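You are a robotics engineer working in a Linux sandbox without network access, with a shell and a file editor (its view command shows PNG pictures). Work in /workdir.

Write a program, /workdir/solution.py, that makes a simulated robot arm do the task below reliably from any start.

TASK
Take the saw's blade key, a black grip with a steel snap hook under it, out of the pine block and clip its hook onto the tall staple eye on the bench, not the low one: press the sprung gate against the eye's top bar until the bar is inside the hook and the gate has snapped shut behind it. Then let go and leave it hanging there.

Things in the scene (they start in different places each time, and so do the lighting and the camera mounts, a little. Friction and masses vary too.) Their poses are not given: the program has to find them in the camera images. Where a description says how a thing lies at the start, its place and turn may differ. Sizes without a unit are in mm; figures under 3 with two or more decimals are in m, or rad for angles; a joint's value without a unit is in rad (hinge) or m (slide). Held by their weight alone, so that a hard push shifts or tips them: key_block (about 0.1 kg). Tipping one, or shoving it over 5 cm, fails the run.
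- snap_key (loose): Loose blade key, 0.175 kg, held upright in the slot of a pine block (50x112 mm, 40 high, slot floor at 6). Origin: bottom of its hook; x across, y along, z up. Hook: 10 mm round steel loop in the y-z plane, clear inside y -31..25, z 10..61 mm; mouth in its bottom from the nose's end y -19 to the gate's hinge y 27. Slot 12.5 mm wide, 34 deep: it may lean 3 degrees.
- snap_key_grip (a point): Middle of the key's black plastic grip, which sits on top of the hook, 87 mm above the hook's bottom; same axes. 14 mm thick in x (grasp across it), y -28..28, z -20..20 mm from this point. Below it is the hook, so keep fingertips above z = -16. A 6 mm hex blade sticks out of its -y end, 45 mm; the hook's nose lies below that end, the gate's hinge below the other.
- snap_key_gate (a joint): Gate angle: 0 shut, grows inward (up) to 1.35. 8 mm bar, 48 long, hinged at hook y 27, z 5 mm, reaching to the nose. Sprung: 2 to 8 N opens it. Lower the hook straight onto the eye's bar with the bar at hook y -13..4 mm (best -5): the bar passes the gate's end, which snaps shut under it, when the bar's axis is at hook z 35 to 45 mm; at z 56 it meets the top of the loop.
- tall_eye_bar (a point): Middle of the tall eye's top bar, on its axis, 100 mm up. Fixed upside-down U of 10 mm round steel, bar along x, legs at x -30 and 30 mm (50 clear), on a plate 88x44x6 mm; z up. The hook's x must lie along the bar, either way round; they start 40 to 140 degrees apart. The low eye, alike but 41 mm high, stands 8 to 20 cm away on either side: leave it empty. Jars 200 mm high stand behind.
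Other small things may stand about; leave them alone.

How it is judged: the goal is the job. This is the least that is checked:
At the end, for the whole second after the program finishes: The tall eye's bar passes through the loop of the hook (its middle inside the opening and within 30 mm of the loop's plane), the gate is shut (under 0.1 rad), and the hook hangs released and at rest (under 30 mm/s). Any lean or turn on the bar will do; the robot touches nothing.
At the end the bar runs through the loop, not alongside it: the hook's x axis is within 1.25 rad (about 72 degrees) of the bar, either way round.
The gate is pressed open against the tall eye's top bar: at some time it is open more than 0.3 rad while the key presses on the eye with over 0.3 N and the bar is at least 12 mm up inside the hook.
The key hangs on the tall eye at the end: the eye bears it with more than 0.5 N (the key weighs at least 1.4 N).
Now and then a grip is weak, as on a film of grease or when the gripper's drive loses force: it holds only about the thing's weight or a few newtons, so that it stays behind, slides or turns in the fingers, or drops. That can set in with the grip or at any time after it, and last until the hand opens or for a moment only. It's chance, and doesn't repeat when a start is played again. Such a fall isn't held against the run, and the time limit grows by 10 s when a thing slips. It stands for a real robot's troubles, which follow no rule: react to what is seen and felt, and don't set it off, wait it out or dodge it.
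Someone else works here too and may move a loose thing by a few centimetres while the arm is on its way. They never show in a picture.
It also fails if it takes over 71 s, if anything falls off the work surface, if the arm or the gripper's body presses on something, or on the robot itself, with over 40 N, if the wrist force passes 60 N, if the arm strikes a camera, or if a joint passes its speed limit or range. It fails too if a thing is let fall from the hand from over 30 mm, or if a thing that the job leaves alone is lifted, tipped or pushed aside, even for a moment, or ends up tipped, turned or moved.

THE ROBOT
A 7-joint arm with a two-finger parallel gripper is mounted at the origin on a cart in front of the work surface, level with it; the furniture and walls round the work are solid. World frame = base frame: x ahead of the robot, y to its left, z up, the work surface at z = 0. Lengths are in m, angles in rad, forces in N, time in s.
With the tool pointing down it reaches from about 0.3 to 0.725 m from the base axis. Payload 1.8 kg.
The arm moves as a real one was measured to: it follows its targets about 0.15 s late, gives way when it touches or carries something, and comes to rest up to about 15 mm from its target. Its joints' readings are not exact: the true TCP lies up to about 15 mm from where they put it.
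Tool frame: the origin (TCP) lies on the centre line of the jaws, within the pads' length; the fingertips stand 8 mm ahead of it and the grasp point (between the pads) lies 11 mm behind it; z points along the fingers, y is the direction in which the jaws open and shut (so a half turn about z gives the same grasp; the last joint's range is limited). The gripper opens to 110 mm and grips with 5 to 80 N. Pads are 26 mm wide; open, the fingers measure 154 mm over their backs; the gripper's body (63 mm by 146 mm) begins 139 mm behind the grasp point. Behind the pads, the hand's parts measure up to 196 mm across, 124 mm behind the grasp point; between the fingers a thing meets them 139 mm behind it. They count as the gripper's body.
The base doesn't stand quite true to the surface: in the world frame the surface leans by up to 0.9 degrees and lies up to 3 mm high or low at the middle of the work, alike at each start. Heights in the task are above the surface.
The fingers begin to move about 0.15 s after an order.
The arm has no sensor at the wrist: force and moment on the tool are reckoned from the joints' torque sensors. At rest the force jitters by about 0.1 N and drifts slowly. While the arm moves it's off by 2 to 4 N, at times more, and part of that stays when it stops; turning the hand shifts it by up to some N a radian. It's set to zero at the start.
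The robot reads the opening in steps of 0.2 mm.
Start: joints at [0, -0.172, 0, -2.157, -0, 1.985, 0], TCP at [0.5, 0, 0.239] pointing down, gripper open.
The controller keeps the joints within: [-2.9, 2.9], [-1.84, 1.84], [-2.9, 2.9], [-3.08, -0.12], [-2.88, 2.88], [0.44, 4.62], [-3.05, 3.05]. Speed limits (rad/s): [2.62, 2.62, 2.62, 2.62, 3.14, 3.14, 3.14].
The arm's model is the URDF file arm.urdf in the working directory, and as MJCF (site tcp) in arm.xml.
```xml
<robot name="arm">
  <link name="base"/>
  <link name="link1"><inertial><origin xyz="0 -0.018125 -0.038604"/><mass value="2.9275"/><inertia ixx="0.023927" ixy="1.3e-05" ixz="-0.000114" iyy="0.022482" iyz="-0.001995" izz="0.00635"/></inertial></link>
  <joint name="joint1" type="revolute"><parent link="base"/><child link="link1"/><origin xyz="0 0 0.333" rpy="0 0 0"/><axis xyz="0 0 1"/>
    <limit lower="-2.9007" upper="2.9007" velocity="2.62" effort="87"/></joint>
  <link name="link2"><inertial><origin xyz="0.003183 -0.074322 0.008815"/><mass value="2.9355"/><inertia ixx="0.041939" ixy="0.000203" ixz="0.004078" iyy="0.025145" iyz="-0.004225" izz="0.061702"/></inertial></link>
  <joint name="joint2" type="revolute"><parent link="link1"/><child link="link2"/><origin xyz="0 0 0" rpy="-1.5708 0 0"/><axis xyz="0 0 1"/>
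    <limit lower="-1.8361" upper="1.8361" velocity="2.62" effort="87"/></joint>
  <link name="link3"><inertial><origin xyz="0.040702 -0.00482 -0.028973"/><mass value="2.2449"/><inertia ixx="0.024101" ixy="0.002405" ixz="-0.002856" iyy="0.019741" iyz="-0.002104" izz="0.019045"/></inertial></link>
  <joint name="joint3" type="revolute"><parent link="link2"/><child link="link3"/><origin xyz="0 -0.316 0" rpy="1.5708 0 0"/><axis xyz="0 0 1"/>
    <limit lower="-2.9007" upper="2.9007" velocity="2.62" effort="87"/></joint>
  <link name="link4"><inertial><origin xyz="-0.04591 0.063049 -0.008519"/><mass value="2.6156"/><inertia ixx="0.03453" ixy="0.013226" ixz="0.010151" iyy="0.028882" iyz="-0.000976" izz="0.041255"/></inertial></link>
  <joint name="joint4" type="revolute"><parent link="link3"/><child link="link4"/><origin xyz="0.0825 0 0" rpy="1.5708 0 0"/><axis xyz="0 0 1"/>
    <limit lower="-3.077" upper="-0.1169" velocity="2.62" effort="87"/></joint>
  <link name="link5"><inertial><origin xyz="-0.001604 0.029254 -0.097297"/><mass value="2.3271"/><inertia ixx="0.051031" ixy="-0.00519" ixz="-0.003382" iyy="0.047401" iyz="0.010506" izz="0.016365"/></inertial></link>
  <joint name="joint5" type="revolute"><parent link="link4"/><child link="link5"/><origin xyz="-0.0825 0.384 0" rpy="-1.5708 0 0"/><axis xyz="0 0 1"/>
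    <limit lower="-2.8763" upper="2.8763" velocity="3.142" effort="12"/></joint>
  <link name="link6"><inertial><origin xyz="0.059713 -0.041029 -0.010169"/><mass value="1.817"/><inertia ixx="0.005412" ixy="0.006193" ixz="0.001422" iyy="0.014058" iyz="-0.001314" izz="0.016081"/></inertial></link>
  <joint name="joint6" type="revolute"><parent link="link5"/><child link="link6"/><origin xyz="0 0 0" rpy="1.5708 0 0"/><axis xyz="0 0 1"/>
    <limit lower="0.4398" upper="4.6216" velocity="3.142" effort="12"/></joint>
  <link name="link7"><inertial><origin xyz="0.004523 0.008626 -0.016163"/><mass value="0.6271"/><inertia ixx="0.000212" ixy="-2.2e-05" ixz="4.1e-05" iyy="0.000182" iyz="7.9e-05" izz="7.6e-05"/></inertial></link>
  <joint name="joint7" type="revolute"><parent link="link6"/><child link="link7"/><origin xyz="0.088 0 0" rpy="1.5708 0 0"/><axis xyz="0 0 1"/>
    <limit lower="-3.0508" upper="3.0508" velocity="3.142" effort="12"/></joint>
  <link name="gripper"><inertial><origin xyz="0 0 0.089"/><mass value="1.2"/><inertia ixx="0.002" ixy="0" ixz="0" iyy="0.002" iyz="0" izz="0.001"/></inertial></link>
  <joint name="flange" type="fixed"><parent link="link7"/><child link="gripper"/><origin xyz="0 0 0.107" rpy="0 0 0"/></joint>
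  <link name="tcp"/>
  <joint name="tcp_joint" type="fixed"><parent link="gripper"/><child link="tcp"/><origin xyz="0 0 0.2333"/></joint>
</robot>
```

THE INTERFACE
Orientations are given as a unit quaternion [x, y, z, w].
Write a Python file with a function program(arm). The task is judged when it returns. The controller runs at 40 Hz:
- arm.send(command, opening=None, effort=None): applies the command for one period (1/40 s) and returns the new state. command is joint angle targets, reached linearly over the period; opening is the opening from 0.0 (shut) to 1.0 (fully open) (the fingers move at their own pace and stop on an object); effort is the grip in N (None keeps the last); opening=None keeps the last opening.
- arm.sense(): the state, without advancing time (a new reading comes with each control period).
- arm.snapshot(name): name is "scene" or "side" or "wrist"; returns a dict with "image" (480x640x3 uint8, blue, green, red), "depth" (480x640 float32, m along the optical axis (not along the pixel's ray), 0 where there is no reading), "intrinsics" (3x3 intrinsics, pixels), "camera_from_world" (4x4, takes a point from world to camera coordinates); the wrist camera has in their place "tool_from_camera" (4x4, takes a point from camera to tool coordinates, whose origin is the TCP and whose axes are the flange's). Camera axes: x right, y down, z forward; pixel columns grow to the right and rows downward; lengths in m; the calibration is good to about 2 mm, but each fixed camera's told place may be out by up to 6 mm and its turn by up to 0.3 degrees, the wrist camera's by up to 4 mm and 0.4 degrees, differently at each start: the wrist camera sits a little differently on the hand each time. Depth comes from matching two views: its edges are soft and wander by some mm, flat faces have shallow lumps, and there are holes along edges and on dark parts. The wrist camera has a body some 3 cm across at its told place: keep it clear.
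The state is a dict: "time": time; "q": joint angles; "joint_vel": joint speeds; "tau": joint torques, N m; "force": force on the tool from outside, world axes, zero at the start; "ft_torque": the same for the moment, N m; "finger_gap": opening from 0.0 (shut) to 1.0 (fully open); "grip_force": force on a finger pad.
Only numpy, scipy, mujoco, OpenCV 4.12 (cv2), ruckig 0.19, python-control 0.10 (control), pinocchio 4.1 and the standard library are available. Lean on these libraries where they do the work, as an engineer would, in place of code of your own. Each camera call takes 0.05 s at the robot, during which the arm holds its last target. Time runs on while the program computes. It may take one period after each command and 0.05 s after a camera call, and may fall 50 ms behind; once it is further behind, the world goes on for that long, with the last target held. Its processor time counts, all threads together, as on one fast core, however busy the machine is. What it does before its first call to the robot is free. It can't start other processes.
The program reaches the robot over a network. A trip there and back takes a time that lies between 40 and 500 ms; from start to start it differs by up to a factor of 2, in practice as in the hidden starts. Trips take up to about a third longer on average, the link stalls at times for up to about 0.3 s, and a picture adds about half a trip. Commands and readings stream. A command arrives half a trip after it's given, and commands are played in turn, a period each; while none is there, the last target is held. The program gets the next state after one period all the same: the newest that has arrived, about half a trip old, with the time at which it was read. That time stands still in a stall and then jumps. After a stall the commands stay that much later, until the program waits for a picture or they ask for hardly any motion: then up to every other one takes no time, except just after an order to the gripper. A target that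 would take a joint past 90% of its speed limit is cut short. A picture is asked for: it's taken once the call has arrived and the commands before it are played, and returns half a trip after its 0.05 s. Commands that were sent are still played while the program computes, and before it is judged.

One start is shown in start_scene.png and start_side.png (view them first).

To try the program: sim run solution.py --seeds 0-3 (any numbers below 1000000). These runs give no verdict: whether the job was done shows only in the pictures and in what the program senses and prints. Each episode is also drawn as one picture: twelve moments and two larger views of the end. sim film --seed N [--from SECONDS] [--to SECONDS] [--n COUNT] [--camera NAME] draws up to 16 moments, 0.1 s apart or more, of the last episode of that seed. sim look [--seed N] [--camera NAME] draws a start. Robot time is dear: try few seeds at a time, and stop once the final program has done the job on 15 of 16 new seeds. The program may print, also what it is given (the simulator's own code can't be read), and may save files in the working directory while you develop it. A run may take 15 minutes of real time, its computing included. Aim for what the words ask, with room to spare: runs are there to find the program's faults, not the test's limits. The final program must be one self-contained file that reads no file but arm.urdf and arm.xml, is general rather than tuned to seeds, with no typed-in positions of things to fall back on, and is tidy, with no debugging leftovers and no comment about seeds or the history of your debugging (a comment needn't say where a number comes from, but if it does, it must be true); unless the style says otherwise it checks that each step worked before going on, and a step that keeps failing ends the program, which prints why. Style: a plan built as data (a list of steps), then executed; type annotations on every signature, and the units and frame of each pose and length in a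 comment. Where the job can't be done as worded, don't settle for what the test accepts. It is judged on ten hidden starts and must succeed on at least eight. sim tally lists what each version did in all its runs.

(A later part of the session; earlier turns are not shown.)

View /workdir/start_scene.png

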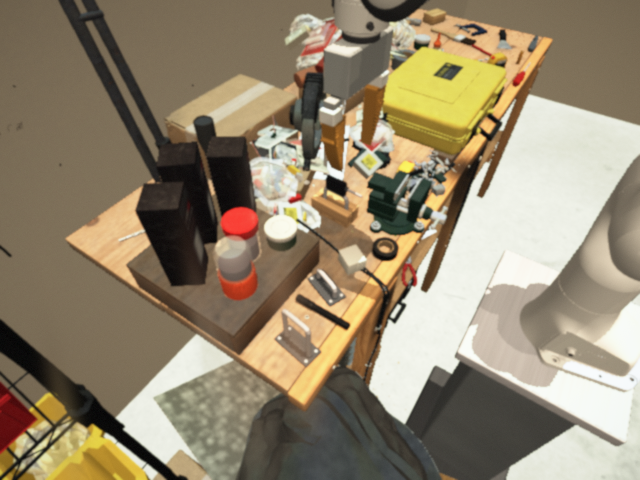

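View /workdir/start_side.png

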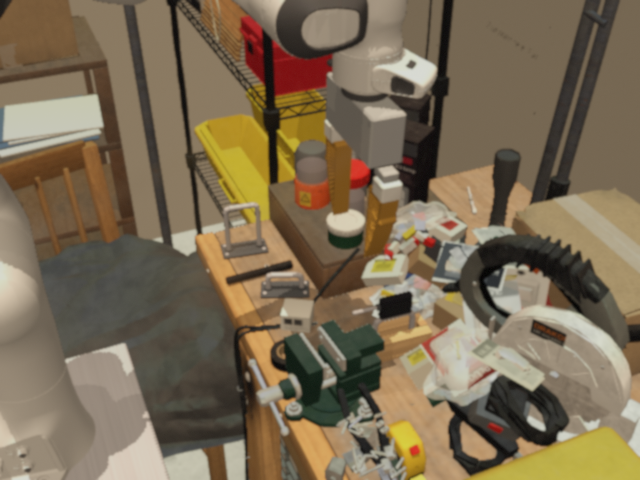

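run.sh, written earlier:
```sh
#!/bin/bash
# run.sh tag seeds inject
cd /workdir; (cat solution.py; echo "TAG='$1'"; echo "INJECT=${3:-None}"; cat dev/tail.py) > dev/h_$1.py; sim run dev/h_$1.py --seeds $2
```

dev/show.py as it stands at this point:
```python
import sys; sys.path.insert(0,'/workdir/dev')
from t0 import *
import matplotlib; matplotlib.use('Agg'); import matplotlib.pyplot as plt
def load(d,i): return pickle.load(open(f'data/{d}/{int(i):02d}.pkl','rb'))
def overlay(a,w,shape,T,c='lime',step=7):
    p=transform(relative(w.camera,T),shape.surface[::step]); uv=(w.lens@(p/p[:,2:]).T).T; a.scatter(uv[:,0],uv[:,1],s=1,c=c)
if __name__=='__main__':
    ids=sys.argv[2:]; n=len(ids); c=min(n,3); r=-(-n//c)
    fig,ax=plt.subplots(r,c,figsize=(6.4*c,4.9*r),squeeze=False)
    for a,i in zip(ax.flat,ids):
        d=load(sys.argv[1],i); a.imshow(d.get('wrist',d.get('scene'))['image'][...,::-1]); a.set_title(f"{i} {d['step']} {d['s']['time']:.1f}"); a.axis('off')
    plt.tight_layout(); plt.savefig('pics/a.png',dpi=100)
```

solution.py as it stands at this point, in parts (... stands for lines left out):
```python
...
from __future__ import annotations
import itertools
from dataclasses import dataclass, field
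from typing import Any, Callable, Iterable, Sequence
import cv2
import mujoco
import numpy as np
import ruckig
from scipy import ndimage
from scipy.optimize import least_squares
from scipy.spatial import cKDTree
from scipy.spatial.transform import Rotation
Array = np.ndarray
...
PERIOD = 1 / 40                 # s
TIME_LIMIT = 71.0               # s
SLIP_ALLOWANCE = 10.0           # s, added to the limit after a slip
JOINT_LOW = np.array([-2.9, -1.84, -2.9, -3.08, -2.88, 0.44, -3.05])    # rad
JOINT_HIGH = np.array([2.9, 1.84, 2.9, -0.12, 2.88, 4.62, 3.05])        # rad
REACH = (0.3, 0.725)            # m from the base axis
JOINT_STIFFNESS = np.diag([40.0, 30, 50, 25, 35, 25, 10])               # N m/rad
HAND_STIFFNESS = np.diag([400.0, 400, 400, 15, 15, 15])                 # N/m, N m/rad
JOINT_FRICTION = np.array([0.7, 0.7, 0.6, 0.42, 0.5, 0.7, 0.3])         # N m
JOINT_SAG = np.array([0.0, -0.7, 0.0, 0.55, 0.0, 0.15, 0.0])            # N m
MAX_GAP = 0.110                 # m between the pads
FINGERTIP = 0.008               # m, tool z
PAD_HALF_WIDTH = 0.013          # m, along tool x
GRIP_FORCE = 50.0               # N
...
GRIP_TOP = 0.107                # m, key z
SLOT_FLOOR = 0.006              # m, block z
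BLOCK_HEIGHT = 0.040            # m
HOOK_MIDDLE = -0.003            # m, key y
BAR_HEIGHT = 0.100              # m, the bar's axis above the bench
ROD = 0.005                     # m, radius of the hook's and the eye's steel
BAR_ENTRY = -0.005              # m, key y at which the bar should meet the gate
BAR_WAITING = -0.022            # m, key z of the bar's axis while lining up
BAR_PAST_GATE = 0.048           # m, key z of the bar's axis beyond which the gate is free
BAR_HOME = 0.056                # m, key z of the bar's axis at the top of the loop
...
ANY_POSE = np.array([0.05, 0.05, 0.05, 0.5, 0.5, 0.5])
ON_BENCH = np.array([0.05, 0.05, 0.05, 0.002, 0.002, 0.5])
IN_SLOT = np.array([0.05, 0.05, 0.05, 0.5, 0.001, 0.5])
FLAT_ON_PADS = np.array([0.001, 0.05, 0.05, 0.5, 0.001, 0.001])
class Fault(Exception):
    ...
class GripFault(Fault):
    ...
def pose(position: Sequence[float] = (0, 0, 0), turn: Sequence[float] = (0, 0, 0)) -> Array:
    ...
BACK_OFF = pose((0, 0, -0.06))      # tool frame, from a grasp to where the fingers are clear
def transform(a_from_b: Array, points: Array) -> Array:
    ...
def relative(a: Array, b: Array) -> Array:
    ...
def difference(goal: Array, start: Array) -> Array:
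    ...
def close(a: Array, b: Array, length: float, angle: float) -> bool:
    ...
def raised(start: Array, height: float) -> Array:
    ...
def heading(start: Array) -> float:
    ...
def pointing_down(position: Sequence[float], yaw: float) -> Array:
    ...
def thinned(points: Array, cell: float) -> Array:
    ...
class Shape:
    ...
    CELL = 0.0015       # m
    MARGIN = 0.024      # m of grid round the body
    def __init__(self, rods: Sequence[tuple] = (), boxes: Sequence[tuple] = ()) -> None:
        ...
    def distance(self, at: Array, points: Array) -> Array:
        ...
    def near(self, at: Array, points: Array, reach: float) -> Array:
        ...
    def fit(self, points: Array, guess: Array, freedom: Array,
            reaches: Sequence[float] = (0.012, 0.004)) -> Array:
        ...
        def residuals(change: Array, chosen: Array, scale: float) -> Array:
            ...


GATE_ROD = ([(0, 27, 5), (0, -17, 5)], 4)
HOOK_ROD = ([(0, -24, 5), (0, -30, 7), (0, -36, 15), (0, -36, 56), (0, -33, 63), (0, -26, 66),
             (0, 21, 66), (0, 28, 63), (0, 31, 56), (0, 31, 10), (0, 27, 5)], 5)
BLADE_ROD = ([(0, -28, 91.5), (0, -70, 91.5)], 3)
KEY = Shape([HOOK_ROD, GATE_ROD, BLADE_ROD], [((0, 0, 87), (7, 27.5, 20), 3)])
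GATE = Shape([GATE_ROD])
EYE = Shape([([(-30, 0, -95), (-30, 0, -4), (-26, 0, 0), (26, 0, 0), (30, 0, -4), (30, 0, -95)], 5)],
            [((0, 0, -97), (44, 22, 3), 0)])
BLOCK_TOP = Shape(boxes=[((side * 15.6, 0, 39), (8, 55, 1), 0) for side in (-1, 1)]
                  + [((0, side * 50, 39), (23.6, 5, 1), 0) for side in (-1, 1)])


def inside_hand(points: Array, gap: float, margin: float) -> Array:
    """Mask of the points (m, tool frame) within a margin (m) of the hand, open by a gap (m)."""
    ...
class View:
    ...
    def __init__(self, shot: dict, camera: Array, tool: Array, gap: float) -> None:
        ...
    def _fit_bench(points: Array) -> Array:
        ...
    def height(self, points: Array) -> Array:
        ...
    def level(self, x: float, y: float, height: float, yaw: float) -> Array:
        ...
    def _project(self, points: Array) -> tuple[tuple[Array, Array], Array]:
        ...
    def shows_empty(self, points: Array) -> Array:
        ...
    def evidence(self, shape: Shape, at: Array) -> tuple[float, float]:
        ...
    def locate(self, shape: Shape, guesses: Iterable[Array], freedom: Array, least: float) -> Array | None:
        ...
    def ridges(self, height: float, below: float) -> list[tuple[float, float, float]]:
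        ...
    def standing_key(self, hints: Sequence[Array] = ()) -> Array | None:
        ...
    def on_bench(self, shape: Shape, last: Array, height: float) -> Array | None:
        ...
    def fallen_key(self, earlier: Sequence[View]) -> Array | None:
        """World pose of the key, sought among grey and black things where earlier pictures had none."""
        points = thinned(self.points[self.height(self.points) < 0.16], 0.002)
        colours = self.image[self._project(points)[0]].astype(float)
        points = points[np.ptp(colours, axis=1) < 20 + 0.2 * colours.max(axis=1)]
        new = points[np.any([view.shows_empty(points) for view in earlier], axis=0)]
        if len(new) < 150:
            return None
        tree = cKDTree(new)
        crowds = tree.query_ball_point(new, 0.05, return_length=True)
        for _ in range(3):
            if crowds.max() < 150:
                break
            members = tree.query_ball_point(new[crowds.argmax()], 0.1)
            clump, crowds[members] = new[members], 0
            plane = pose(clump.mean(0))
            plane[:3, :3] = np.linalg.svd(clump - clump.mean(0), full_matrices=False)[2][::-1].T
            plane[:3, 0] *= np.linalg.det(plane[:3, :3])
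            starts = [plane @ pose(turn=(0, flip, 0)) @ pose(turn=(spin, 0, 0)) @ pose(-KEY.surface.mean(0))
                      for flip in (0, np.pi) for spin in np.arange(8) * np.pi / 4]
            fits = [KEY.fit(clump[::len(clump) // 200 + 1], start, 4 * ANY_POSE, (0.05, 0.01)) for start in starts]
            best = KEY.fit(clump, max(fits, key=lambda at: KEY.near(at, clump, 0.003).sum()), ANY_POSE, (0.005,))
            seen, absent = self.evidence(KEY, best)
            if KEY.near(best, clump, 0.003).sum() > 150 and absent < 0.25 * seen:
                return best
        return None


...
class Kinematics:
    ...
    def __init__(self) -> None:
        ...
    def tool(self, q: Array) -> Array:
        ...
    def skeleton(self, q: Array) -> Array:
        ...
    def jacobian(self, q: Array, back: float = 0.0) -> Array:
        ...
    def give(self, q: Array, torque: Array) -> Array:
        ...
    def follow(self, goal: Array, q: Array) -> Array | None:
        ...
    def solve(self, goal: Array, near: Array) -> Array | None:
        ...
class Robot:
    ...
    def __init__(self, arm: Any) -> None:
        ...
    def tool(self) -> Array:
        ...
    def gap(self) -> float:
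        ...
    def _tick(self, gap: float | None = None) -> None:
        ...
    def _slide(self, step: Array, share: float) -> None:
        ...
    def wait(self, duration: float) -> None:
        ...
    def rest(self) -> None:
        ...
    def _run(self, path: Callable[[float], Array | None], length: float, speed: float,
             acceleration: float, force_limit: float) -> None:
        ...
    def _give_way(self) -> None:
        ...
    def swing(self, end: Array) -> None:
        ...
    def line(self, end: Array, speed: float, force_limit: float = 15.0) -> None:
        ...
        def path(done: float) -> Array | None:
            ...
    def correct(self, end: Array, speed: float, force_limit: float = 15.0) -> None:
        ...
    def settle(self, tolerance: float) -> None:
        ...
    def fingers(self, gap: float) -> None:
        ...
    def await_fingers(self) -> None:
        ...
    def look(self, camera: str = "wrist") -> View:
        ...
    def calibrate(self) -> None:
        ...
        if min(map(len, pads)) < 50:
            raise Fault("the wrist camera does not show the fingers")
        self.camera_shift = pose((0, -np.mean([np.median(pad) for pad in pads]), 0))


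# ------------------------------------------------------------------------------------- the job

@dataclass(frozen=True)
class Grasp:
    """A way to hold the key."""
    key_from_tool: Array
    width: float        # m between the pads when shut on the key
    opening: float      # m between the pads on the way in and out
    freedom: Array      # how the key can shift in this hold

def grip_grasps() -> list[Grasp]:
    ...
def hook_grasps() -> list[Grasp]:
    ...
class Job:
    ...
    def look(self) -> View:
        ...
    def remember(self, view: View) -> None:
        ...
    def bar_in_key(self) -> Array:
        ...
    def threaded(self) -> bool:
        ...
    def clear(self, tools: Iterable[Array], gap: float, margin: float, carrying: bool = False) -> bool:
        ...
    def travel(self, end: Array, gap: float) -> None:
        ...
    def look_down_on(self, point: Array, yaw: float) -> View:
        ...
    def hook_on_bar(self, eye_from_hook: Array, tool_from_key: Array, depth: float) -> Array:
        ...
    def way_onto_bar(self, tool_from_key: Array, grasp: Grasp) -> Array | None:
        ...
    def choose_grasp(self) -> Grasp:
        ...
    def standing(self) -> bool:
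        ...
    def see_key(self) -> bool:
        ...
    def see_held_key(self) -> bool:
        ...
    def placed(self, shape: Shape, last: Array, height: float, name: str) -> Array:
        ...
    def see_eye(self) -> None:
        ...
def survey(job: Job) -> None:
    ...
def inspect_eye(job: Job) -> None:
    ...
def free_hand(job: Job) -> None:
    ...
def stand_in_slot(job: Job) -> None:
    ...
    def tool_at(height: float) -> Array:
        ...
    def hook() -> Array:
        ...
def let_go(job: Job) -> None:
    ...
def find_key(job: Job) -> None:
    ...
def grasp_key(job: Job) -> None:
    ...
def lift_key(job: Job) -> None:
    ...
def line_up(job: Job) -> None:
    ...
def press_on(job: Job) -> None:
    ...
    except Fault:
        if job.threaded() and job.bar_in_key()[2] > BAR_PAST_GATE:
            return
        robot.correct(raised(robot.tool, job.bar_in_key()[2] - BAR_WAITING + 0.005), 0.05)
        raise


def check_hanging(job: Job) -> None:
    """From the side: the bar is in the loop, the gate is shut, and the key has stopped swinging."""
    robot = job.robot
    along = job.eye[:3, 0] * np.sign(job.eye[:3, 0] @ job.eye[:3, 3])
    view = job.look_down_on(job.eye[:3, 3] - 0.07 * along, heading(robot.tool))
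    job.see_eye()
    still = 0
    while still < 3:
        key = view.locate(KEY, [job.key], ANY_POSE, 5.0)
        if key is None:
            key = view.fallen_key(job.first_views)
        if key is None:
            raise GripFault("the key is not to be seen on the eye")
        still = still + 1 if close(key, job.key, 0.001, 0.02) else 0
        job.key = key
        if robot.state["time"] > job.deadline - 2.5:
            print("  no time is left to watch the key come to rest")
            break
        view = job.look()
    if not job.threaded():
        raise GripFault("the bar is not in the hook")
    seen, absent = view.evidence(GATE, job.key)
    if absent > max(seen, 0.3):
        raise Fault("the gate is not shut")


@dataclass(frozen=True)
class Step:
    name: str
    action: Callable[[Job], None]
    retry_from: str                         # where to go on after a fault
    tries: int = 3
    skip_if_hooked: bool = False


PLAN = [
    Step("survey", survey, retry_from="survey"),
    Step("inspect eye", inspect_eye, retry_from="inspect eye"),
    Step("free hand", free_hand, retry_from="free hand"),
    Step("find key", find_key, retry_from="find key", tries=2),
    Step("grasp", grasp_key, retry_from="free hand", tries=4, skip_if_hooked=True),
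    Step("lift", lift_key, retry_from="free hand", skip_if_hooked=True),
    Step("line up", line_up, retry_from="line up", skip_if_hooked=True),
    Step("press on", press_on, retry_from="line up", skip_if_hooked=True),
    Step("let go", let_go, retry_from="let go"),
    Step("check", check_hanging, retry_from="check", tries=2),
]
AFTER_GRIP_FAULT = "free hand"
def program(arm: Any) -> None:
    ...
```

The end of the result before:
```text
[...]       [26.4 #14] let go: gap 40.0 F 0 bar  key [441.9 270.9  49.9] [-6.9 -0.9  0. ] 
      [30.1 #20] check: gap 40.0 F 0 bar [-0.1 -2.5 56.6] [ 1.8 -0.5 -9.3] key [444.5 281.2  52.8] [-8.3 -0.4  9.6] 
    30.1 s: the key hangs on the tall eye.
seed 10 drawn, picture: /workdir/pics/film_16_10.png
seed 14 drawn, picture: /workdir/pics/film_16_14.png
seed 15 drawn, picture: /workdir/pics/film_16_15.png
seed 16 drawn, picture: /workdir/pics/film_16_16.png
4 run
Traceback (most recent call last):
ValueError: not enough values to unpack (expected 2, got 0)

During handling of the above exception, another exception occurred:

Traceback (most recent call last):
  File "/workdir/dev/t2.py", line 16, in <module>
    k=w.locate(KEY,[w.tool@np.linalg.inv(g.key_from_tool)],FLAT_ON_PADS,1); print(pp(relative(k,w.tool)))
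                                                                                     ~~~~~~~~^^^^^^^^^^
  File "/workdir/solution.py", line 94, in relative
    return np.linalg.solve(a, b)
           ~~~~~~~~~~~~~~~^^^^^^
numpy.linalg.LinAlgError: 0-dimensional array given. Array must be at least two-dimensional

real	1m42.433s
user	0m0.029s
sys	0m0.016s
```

```bash
cd /workdir; cat >> dev/t0.py <<'E'
def calib(d):
    w=view(d); x,y,z=transform(np.linalg.inv(w.tool),w.with_hand).T
    return pose((0,-np.mean([np.median(y[(np.abs(x)<.007)&(z>-.08)&(z<-.02)&(np.abs(s*y-.055)<.01)]) for s in(-1,1)]),0))
def loader(D):
    ld=lambda i:pickle.load(open(f'data/{D}/{int(i):02d}.pkl','rb')); c=calib(ld(1))
    def L(i):
        d=ld(i); tool=m.tool(d['s']['q']); v=View(d['wrist'],tool@c@d['wrist']['tool_from_camera'],tool,d['s']['finger_gap']*.11); v.step=d['step']; v.t=d['s']['time']; return v
    return L
E
cat > dev/t4.py <<'E'
from show import *
L=loader('n2_1667'); w=L(14); k=w.locate(KEY,[w.tool@np.linalg.inv(grip_grasps()[0].key_from_tool)],FLAT_ON_PADS,1)
fig,ax=plt.subplots(3,4,figsize=(20,16))
for a,i in zip(ax.flat,(15,16,17,18,20,22,25,26,27,28,31,32)):
    w=L(i); k=KEY.fit(w.points,k,ANY_POSE); print(i,w.t,pp(k),np.array(w.evidence(KEY,k)),np.array(w.evidence(GATE,k))); a.imshow(w.image[...,::-1]); overlay(a,w,KEY,k,step=25); u=w.lens@relative(w.camera,k)[:3,3]; u/=u[2]; a.set_xlim(u[0]-90,u[0]+90); a.set_ylim(u[1]+110,u[1]-70)
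plt.tight_layout(); plt.savefig('pics/a.png',dpi=90)
E
python dev/t4.py
```

View /workdir/pics/a.png

```text
import 2.041574716567993
15 29.85 [431.1 283.8  47.7] [-19.8   2.5   0. ] [7.7 2.6] [0.8 1.3]
16 30.5083 [431.5 284.4  47.7] [-20.2   2.3   0.4] [7.8 2.5] [0.9 1.2]
17 31.0667 [430.9 284.3  47.8] [-20.5   2.7   0.2] [7.4 2.7] [0.8 1.4]
18 31.6417 [431.9 284.5  47.7] [-20.4   2.3   0.5] [7.6 2.6] [0.9 1.3]
20 32.9083 [431.3 284.6  47.7] [-20.2   2.5   0.7] [7.7 2.5] [0.8 1.3]
22 33.9583 [432.  283.8  47.7] [-20.2   1.9   0. ] [8.  2.2] [0.9 1.1]
25 35.125 [431.5 284.6  47.8] [-20.7   2.4   0.7] [7.9 2.4] [1.  1.1]
26 35.575 [430.9 284.2  47.7] [-20.4   2.7   0.1] [7.5 2.6] [0.7 1.4]
27 35.9583 [432.1 284.3  47.7] [-20.4   2.1   0.5] [7.9 2.4] [1. 1.]
28 36.7167 [431.5 284.8  47.7] [-21.7   2.3   0.5] [6.2 2.8] [0.8 1.3]
31 46.7667 [433.7 283.6  47.1] [-18.7  -0.4   0.4] [9.9 0.5] [1.1 0. ]
32 49.2917 [455.9 274.9  50.6] [-20.4 -14.3   0.1] [7.9 5. ] [0.  2.3]
```

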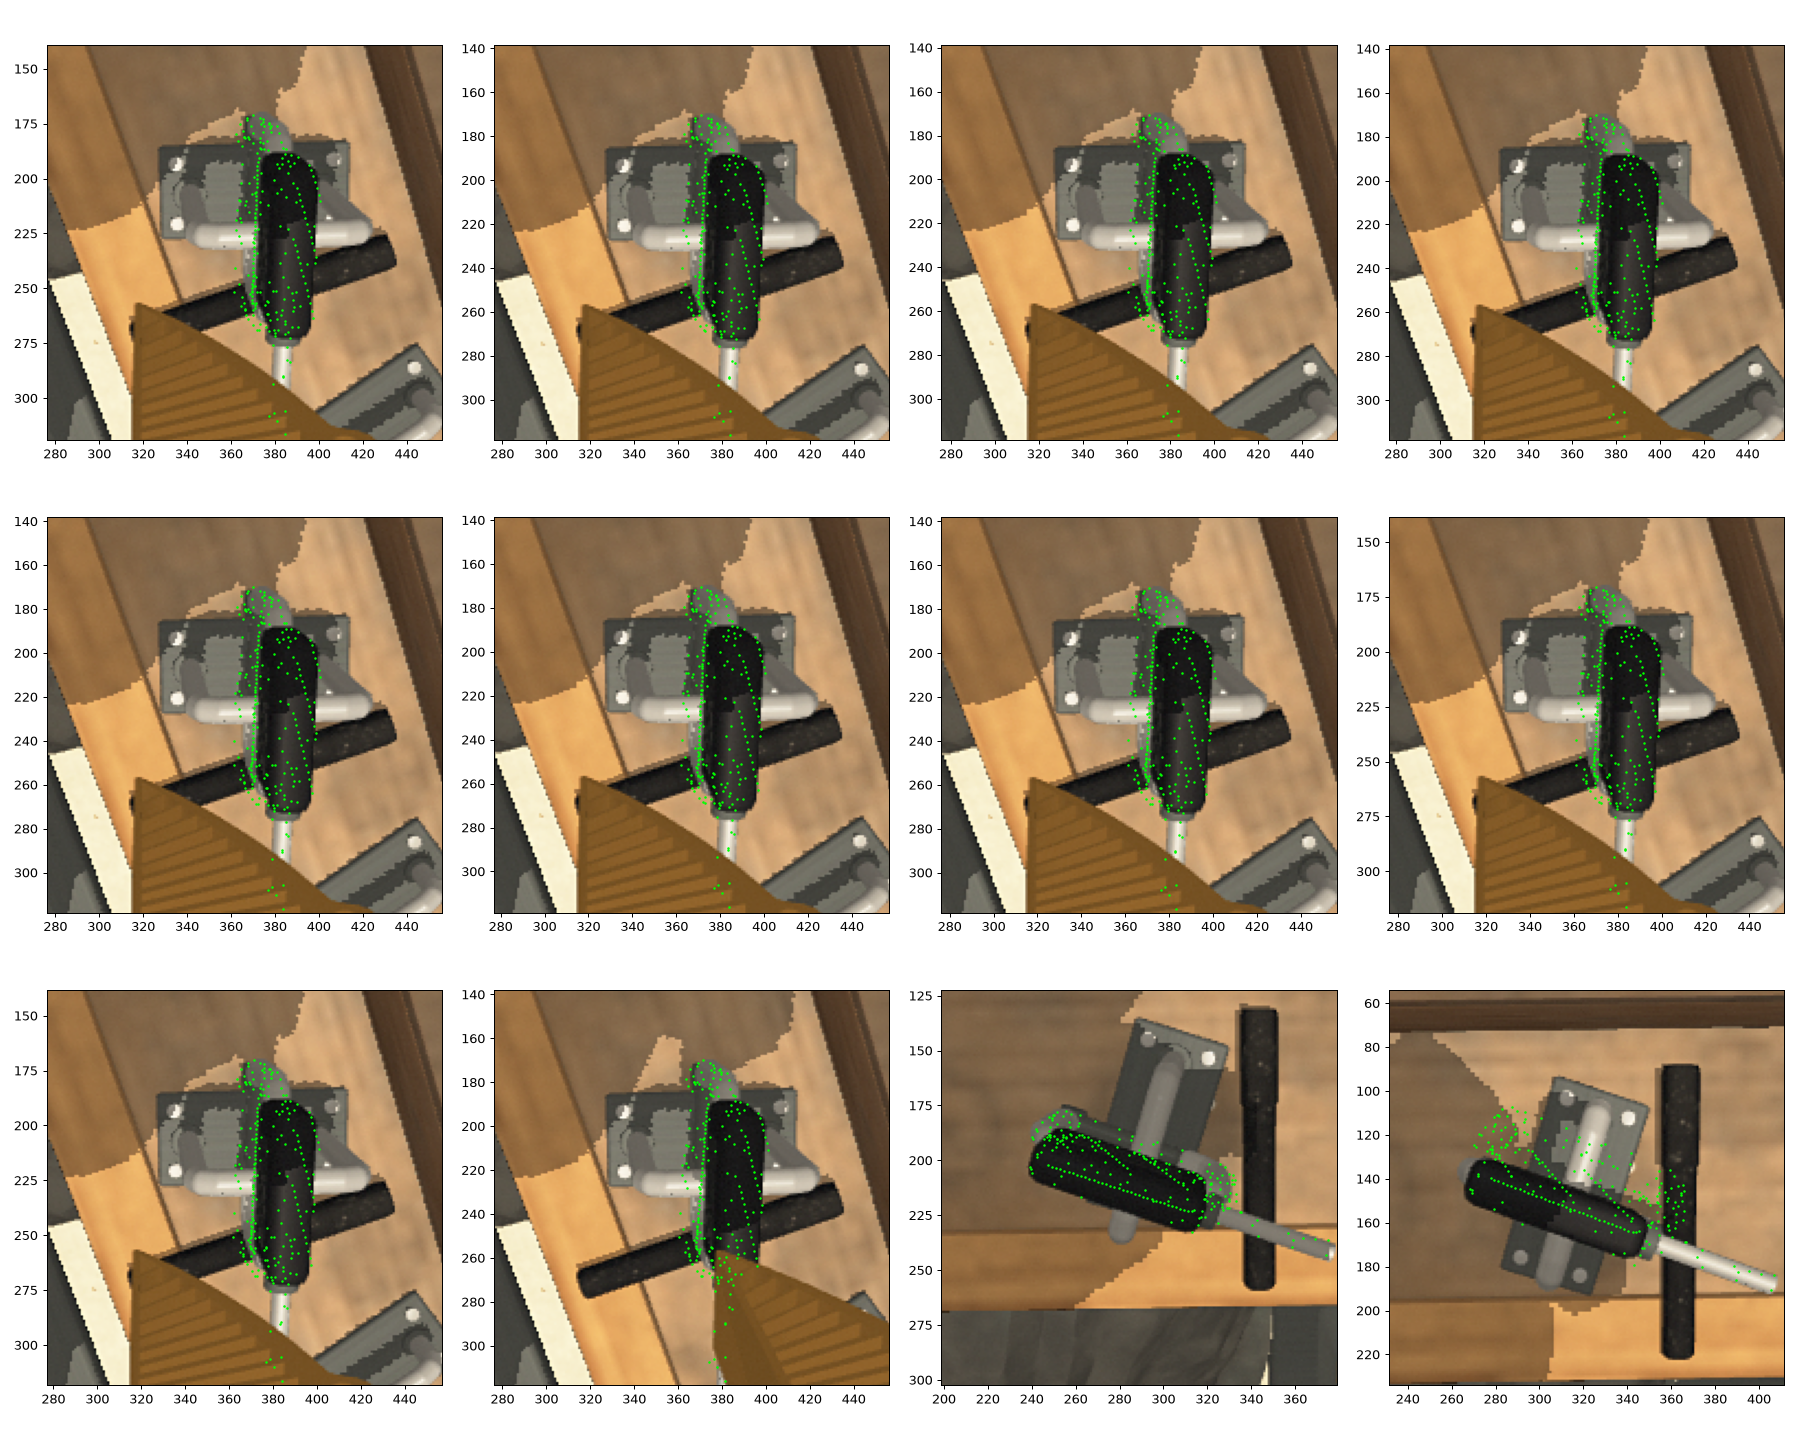

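```bash
cd /workdir; cat > dev/ed.py <<'E'
s=open('/workdir/solution.py').read()
def rep(a,b):
    global s
    assert s.count(a)>=1,a
    s=s.replace(a,b)
def between(a,b,new):
    global s
    i=s.index(a); j=s.index(b,i); s=s[:i]+new+s[j:]
def save(): open('/workdir/solution.py','w').write(s)
E
cd dev; python - <<'E'
from ed import *
between("def check_hanging","@dataclass(frozen=True)\nclass Step",'''def check_hanging(job: Job) -> None:
    """From the side: the bar is in the loop, the gate is shut, and the key has stopped swinging."""
    robot = job.robot
    away = heading(job.eye) + (np.pi if job.eye[:3, 0] @ job.eye[:3, 3] < 0 else 0)
    eye = pose(job.eye[:3, 3], (0, 0, away))
    views = [eye @ pose((-0.06, 0, 0.11), (0, -slant, 0)) @ pointing_down((0, 0, 0), yaw) @ pose((-0.025, 0, 0))
             for slant in (0.55, 0.35) for yaw in sorted((-np.pi / 2, np.pi / 2),
                                                         key=lambda yaw: -np.cos(away + yaw - heading(robot.tool)))]
    tool = next((tool for tool in views if robot.model.solve(tool, robot.goal) is not None), None)
    if tool is None:
        raise Fault("the hand cannot get a side view of the key")
    job.travel(tool, robot.gap)
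    robot.fingers(MAX_GAP)
    robot.await_fingers()
    still = 0
    while still < 3 and robot.state["time"] < job.deadline - 2.5:
        view = job.look()
        key = view.locate(KEY, [job.key], ANY_POSE, 8.0)
        if key is None and (key := view.fallen_key(job.first_views)) is None:
            raise Fault("the key is not to be seen on the eye")
        still = still + 1 if close(key, job.key, 0.0015, 0.025) else 0
        job.key = key
    if still < 3:
        raise Fault("no time is left to see the key come to rest")
    job.see_eye()
    if not job.threaded():
        raise Fault("the bar is not in the hook")
    seen, absent = job.view.evidence(GATE, job.key)
    if absent > max(seen, 0.3):
        raise Fault("the gate is not shut")


''')
rep('''            if KEY.near(best, clump, 0.003).sum() > 150 and absent < 0.25 * seen:''','''            filled = np.mean(np.abs(self._project(transform(best, LOOP_OPENING))[1] + ROD) < ROD)
            if KEY.near(best, clump, 0.003).sum() > 150 and absent < 0.25 * seen and filled < 0.5:''')
rep("GATE = Shape([GATE_ROD])\n","GATE = Shape([GATE_ROD])\nLOOP_OPENING = np.mgrid[0:1, -24:19:6, 17:55:6].reshape(3, -1).T / 1000      # m, key frame\n")
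save()
E
cd ..; sed -i 's/print(f"  \[/print(f"  [/; s/st.name==.survey. else ..)/& if st.name!="check" else print("  check",round(r.state["time"],1),A.n,_pp(relative(job.key,job.eye)),np.round(job.view.evidence(KEY,job.key),1),np.round(job.view.evidence(GATE,job.key),1))/' dev/tail.py
(dev/run.sh s1 17 "dict(when=lambda s,j: s.step=='press on', effort=5.)" > dev/o1 &
dev/run.sh s2 18 "dict(when=lambda s,j: s.step=='press on' and len(s.log)-s.t0>38, gap=.016, ticks=3)" > dev/o2 &
dev/run.sh s3 19 "dict(when=lambda s,j: s.step=='lift', gap=.02, ticks=25)" > dev/o3 &
dev/run.sh s4 20 "dict(when=lambda s,j: s.step=='line up' and m_y(j)>0.02, gap=.03, ticks=12)
def m_y(j): return j.robot.model.tool(j.robot.goal)[1,3]" > dev/o4; wait); cat dev/o[1-4]
```

```text
seed 17: ran (31.22 s, 5.14 s of it while the program computed)
  peaks (forces smoothed over 0.04 s; joint_speed as a share of its limit): {'wrist_N': 4.98, 'joint_speed': 0.44}
  printed:
    /workdir/data/s1_1801
      [0.9 #3] survey: gap 110.0 F 0 bar  key [538.5 -35.4  11.1] [-99.9  -0.5   0.3] lag 0.20
      [3.5 #4] inspect eye: gap 110.0 F 0 bar  key [538.5 -35.4  11.1] [-99.9  -0.5   0.3] 
      [9.4 #7] grasp: gap 11.7 F 49 bar  held [-1.  -3.5 81.1] [  90.     1.1 -180. ] 
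      [12.9 #9] lift: gap 11.7 F 49 bar  held [-0.1 -3.5 81. ] [  90.     0.9 -180. ] 
      [15.5 #10] line up: gap 11.7 F 49 bar [ -1.8  -6.6 -28.2] [179.7  -0.3   1. ] held [ 0.1 -3.7 81.2] [  90.     1.1 -179.9] 
    INJECT 15.5 [422.6 140.6 214.9] [ -68.7   -0.3 -179.7]
      [20.8 #13] press on: gap 13.7 F 5 bar [ -2.8 -13.6  56.7] [-179.3   -0.5    6.9] held [-0.4 -5.1 81.9] [  90.1    7.3 -179.9] 
      [23.4 #13] let go: gap 40.0 F 0 bar  key [428.7 123.1  50.6] [-1.592e+02  1.000e-01  7.300e+00] 
      check 27.3 15 [ -75.1  -14.9 -141.7] [ -4.1 -22.4 103.7] [3.6 0.8] [0.6 0. ]
    27.3 s, check: the key is not to be seen on the eye
      check 29.0 16 [ -75.1  -14.9 -141.7] [ -4.1 -22.4 103.7] [4.4 0.8] [0.9 0. ]
    29.0 s, check: the key is not to be seen on the eye
    Giving up: 'check' failed 2 times.
seed 17 drawn, picture: /workdir/pics/film_19_17.png
1 run
seed 18: ran (56.94 s, 4.95 s of it while the program computed)
  peaks (forces smoothed over 0.04 s; joint_speed as a share of its limit): {'wrist_N': 47.31, 'joint_speed': 0.44}
  printed:
    /workdir/data/s2_1795
      [0.9 #3] survey: gap 110.0 F 0 bar  key [552.4 -38.1  12.8] [-1.063e+02 -2.000e-01 -1.000e-01] lag 0.22
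      [3.9 #4] inspect eye: gap 110.0 F 0 bar  key [552.4 -38.1  12.8] [-1.063e+02 -2.000e-01 -1.000e-01] 
      [10.5 #7] grasp: gap 11.9 F 50 bar  held [-0.6 -3.2 81.4] [  90.     0.7 -180. ] 
      [14.1 #9] lift: gap 11.9 F 50 bar  held [ 0.4 -3.4 81.4] [  90.     0.6 -179.9] 
      [19.0 #11] line up: gap 11.9 F 50 bar [ -2.3  -2.8 -20.3] [-0.6  0.1 -0.1] held [ 0.7 -3.4 81.3] [  90.     0.6 -179.9] 
    INJECT 20.0 [410.3 146.  189.4] [ 87.9   0.5 179.1]
      [22.7 #12] press on: gap 11.9 F 50 bar [-3.7 -0.4 -5.4] [-0.7  0.3 -0.4] held [-0.4 -1.3 64.8] [  90.     0.9 -179.9] 
    22.7 s, press on: the key gave way in the fingers
      [30.1 #15] free hand: gap 40.0 F 0 bar  key [552.8 -40.2  12.5] [-106.8   -0.4    0.6] 
      [31.0 #16] find key: gap 40.0 F 0 bar  key [553.  -42.2  11.3] [-107.1   -0.4    0.3] 
      [36.6 #19] grasp: gap 12.3 F 29 bar  held [ 0.1 -1.7 81.8] [  90.     0.7 -180. ] 
      [40.2 #21] lift: gap 12.3 F 29 bar  held [ 0.3 -1.7 81.8] [  90.     0.6 -179.9] 
      [45.3 #24] line up: gap 12.3 F 29 bar [ -1.   -7.4 -21.7] [-0.4  0.2  0. ] held [ 0.2 -1.8 81.6] [  90.     0.3 -179.9] 
      [51.4 #26] press on: gap 11.3 F 50 bar [  0.5 -23.   36.9] [  0.    0.1 -15.6] held [ 0.3 -6.3 80.3] [  90.1   15.9 -179.9] 
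    51.4 s, press on: the hand met more than 15 N
      [52.8 #26] line up: gap 11.3 F 50 bar [  0.5 -23.   36.9] [  0.    0.1 -15.6] held [ 0.3 -6.3 80.3] [  90.1   15.9 -179.9] 
    52.8 s, line up: the hand met more than 15 N
      [54.1 #26] line up: gap 11.3 F 50 bar [  0.5 -23.   36.9] [  0.    0.1 -15.6] held [ 0.3 -6.3 80.3] [  90.1   15.9 -179.9] 
    54.1 s, line up: the hand met more than 15 N
      [55.5 #26] line up: gap 11.3 F 50 bar [  0.5 -23.   36.9] [  0.    0.1 -15.6] held [ 0.3 -6.3 80.3] [  90.1   15.9 -179.9] 
    55.5 s, line up: the hand met more than 15 N
    Giving up: 'line up' failed 3 times.
seed 18 drawn, picture: /workdir/pics/film_17_18.png
1 run
seed 19: ran (42.77 s, 3.52 s of it while the program computed)
  peaks (forces smoothed over 0.04 s; joint_speed as a share of its limit): {'wrist_N': 5.37, 'joint_speed': 0.34}
  printed:
    /workdir/data/s3_1800
      [1.1 #3] survey: gap 110.0 F 0 bar  key [558.1 -36.7   9.6] [-91.1  -0.4   0.6] lag 0.23
      [3.9 #4] inspect eye: gap 110.0 F 0 bar  key [558.1 -36.7   9.6] [-91.1  -0.4   0.6] 
      [10.0 #7] grasp: gap 11.9 F 50 bar  held [-0.4 -3.8 81.1] [  90.     0.5 -180. ] 
    INJECT 10.0 [553.3 -36.8  88.9] [ -1.7  -0.5 179.7]
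      [11.5 #8] lift: gap 11.5 F 50 bar  held [2.000e-01 1.000e-01 1.029e+02] [  90.     1.6 -179.9] 
    11.5 s, lift: the key slid in the fingers
      [15.7 #10] free hand: gap 40.0 F 0 bar  key [559.3 -36.2   8.1] [-91.9  -0.3   1.1] 
      [16.6 #11] find key: gap 40.0 F 0 bar  key [557.7 -37.7   8.1] [-91.6  -0.5   0.5] 
      [21.8 #14] grasp: gap 11.9 F 50 bar  held [-1.  -3.5 81.2] [  90.     1.1 -180. ] 
      [25.5 #16] lift: gap 11.9 F 50 bar  held [ 0.5 -3.5 81.1] [  90.     0.5 -179.9] 
      [29.8 #17] line up: gap 11.9 F 50 bar [  3.4  -6.1 -26.3] [-0.8 -0.1  0. ] held [ 0.4 -3.5 81.1] [  90.     0.7 -179.9] 
      [35.2 #20] press on: gap 11.9 F 50 bar [ 3.8 -3.8 56.7] [-0.1 -0.1  0. ] held [ 0.5 -3.5 81. ] [  90.     0.9 -179.9] 
      [37.5 #20] let go: gap 40.0 F 0 bar  key [431.  154.4  46.7] [-21.8  -0.7   0.6] 
      check 41.3 24 [ 3.2 -4.6 56.6] [ 0.6 -0.5 -5. ] [11.4  0.6] [2.  0.1]
    41.3 s: the key hangs on the tall eye.
seed 19 drawn, picture: /workdir/pics/film_18_19.png
1 run
seed 20: ran (21.6 s, 2.83 s of it while the program computed)
  peaks (forces smoothed over 0.04 s; joint_speed as a share of its limit): {'wrist_N': 2.84, 'joint_speed': 0.43}
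  printed:
    /workdir/data/s4_1805
      [0.9 #3] survey: gap 110.0 F 0 bar  key [536.2 -29.7  10.7] [-104.    -0.2    0. ] lag 0.20
      [3.5 #4] inspect eye: gap 110.0 F 0 bar  key [536.2 -29.7  10.7] [-104.    -0.2    0. ] 
      [9.2 #7] grasp: gap 11.9 F 50 bar  held [-0.6 -3.2 81.2] [  90.     0.5 -180. ] 
      [12.1 #9] lift: gap 11.9 F 50 bar  held [ 0.7 -3.5 81.1] [  90.     0.3 -179.9] 
    INJECT 12.6 [532.5 -26.3 142.5] [-12.2  -0.2 179.9]
      [14.1 #9] line up: gap 0.4 F 0 bar [-156.  -154.    46.1] [86.9  0.1  0.3] held [ 0.7 -3.5 81.1] [  90.     0.3 -179.9] 
    14.1 s, line up: the key fell out of the hand
      nothing to put back: the hand is empty
      [16.1 #10] free hand: gap 40.0 F 0 bar  key [538.  -30.2  61.9] [-1.036e+02 -1.000e-01  7.000e-01] 
      [16.9 #11] find key: gap 110.0 F 0 bar  key [529.1  69.7  14. ] [  1.8 -57.8 -16.9] 
    16.9 s, grasp: the key lies where the hand cannot take hold of it
      [17.8 #12] find key: gap 110.0 F 0 bar  key [529.3  70.2  14. ] [  0.7 -58.1 -15.4] 
    17.8 s, grasp: the key lies where the hand cannot take hold of it
      [18.8 #13] find key: gap 110.0 F 0 bar  key [529.2  69.6  13.6] [  1.3 -57.8 -16.5] 
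    18.8 s, grasp: the key lies where the hand cannot take hold of it
      [19.7 #14] find key: gap 110.0 F 0 bar  key [529.1  69.9  13.8] [  1.4 -57.7 -16.7] 
    19.7 s, grasp: the key lies where the hand cannot take hold of it
    Giving up: 'grasp' failed 4 times.
seed 20 drawn, picture: /workdir/pics/film_20_20.png
1 run
```

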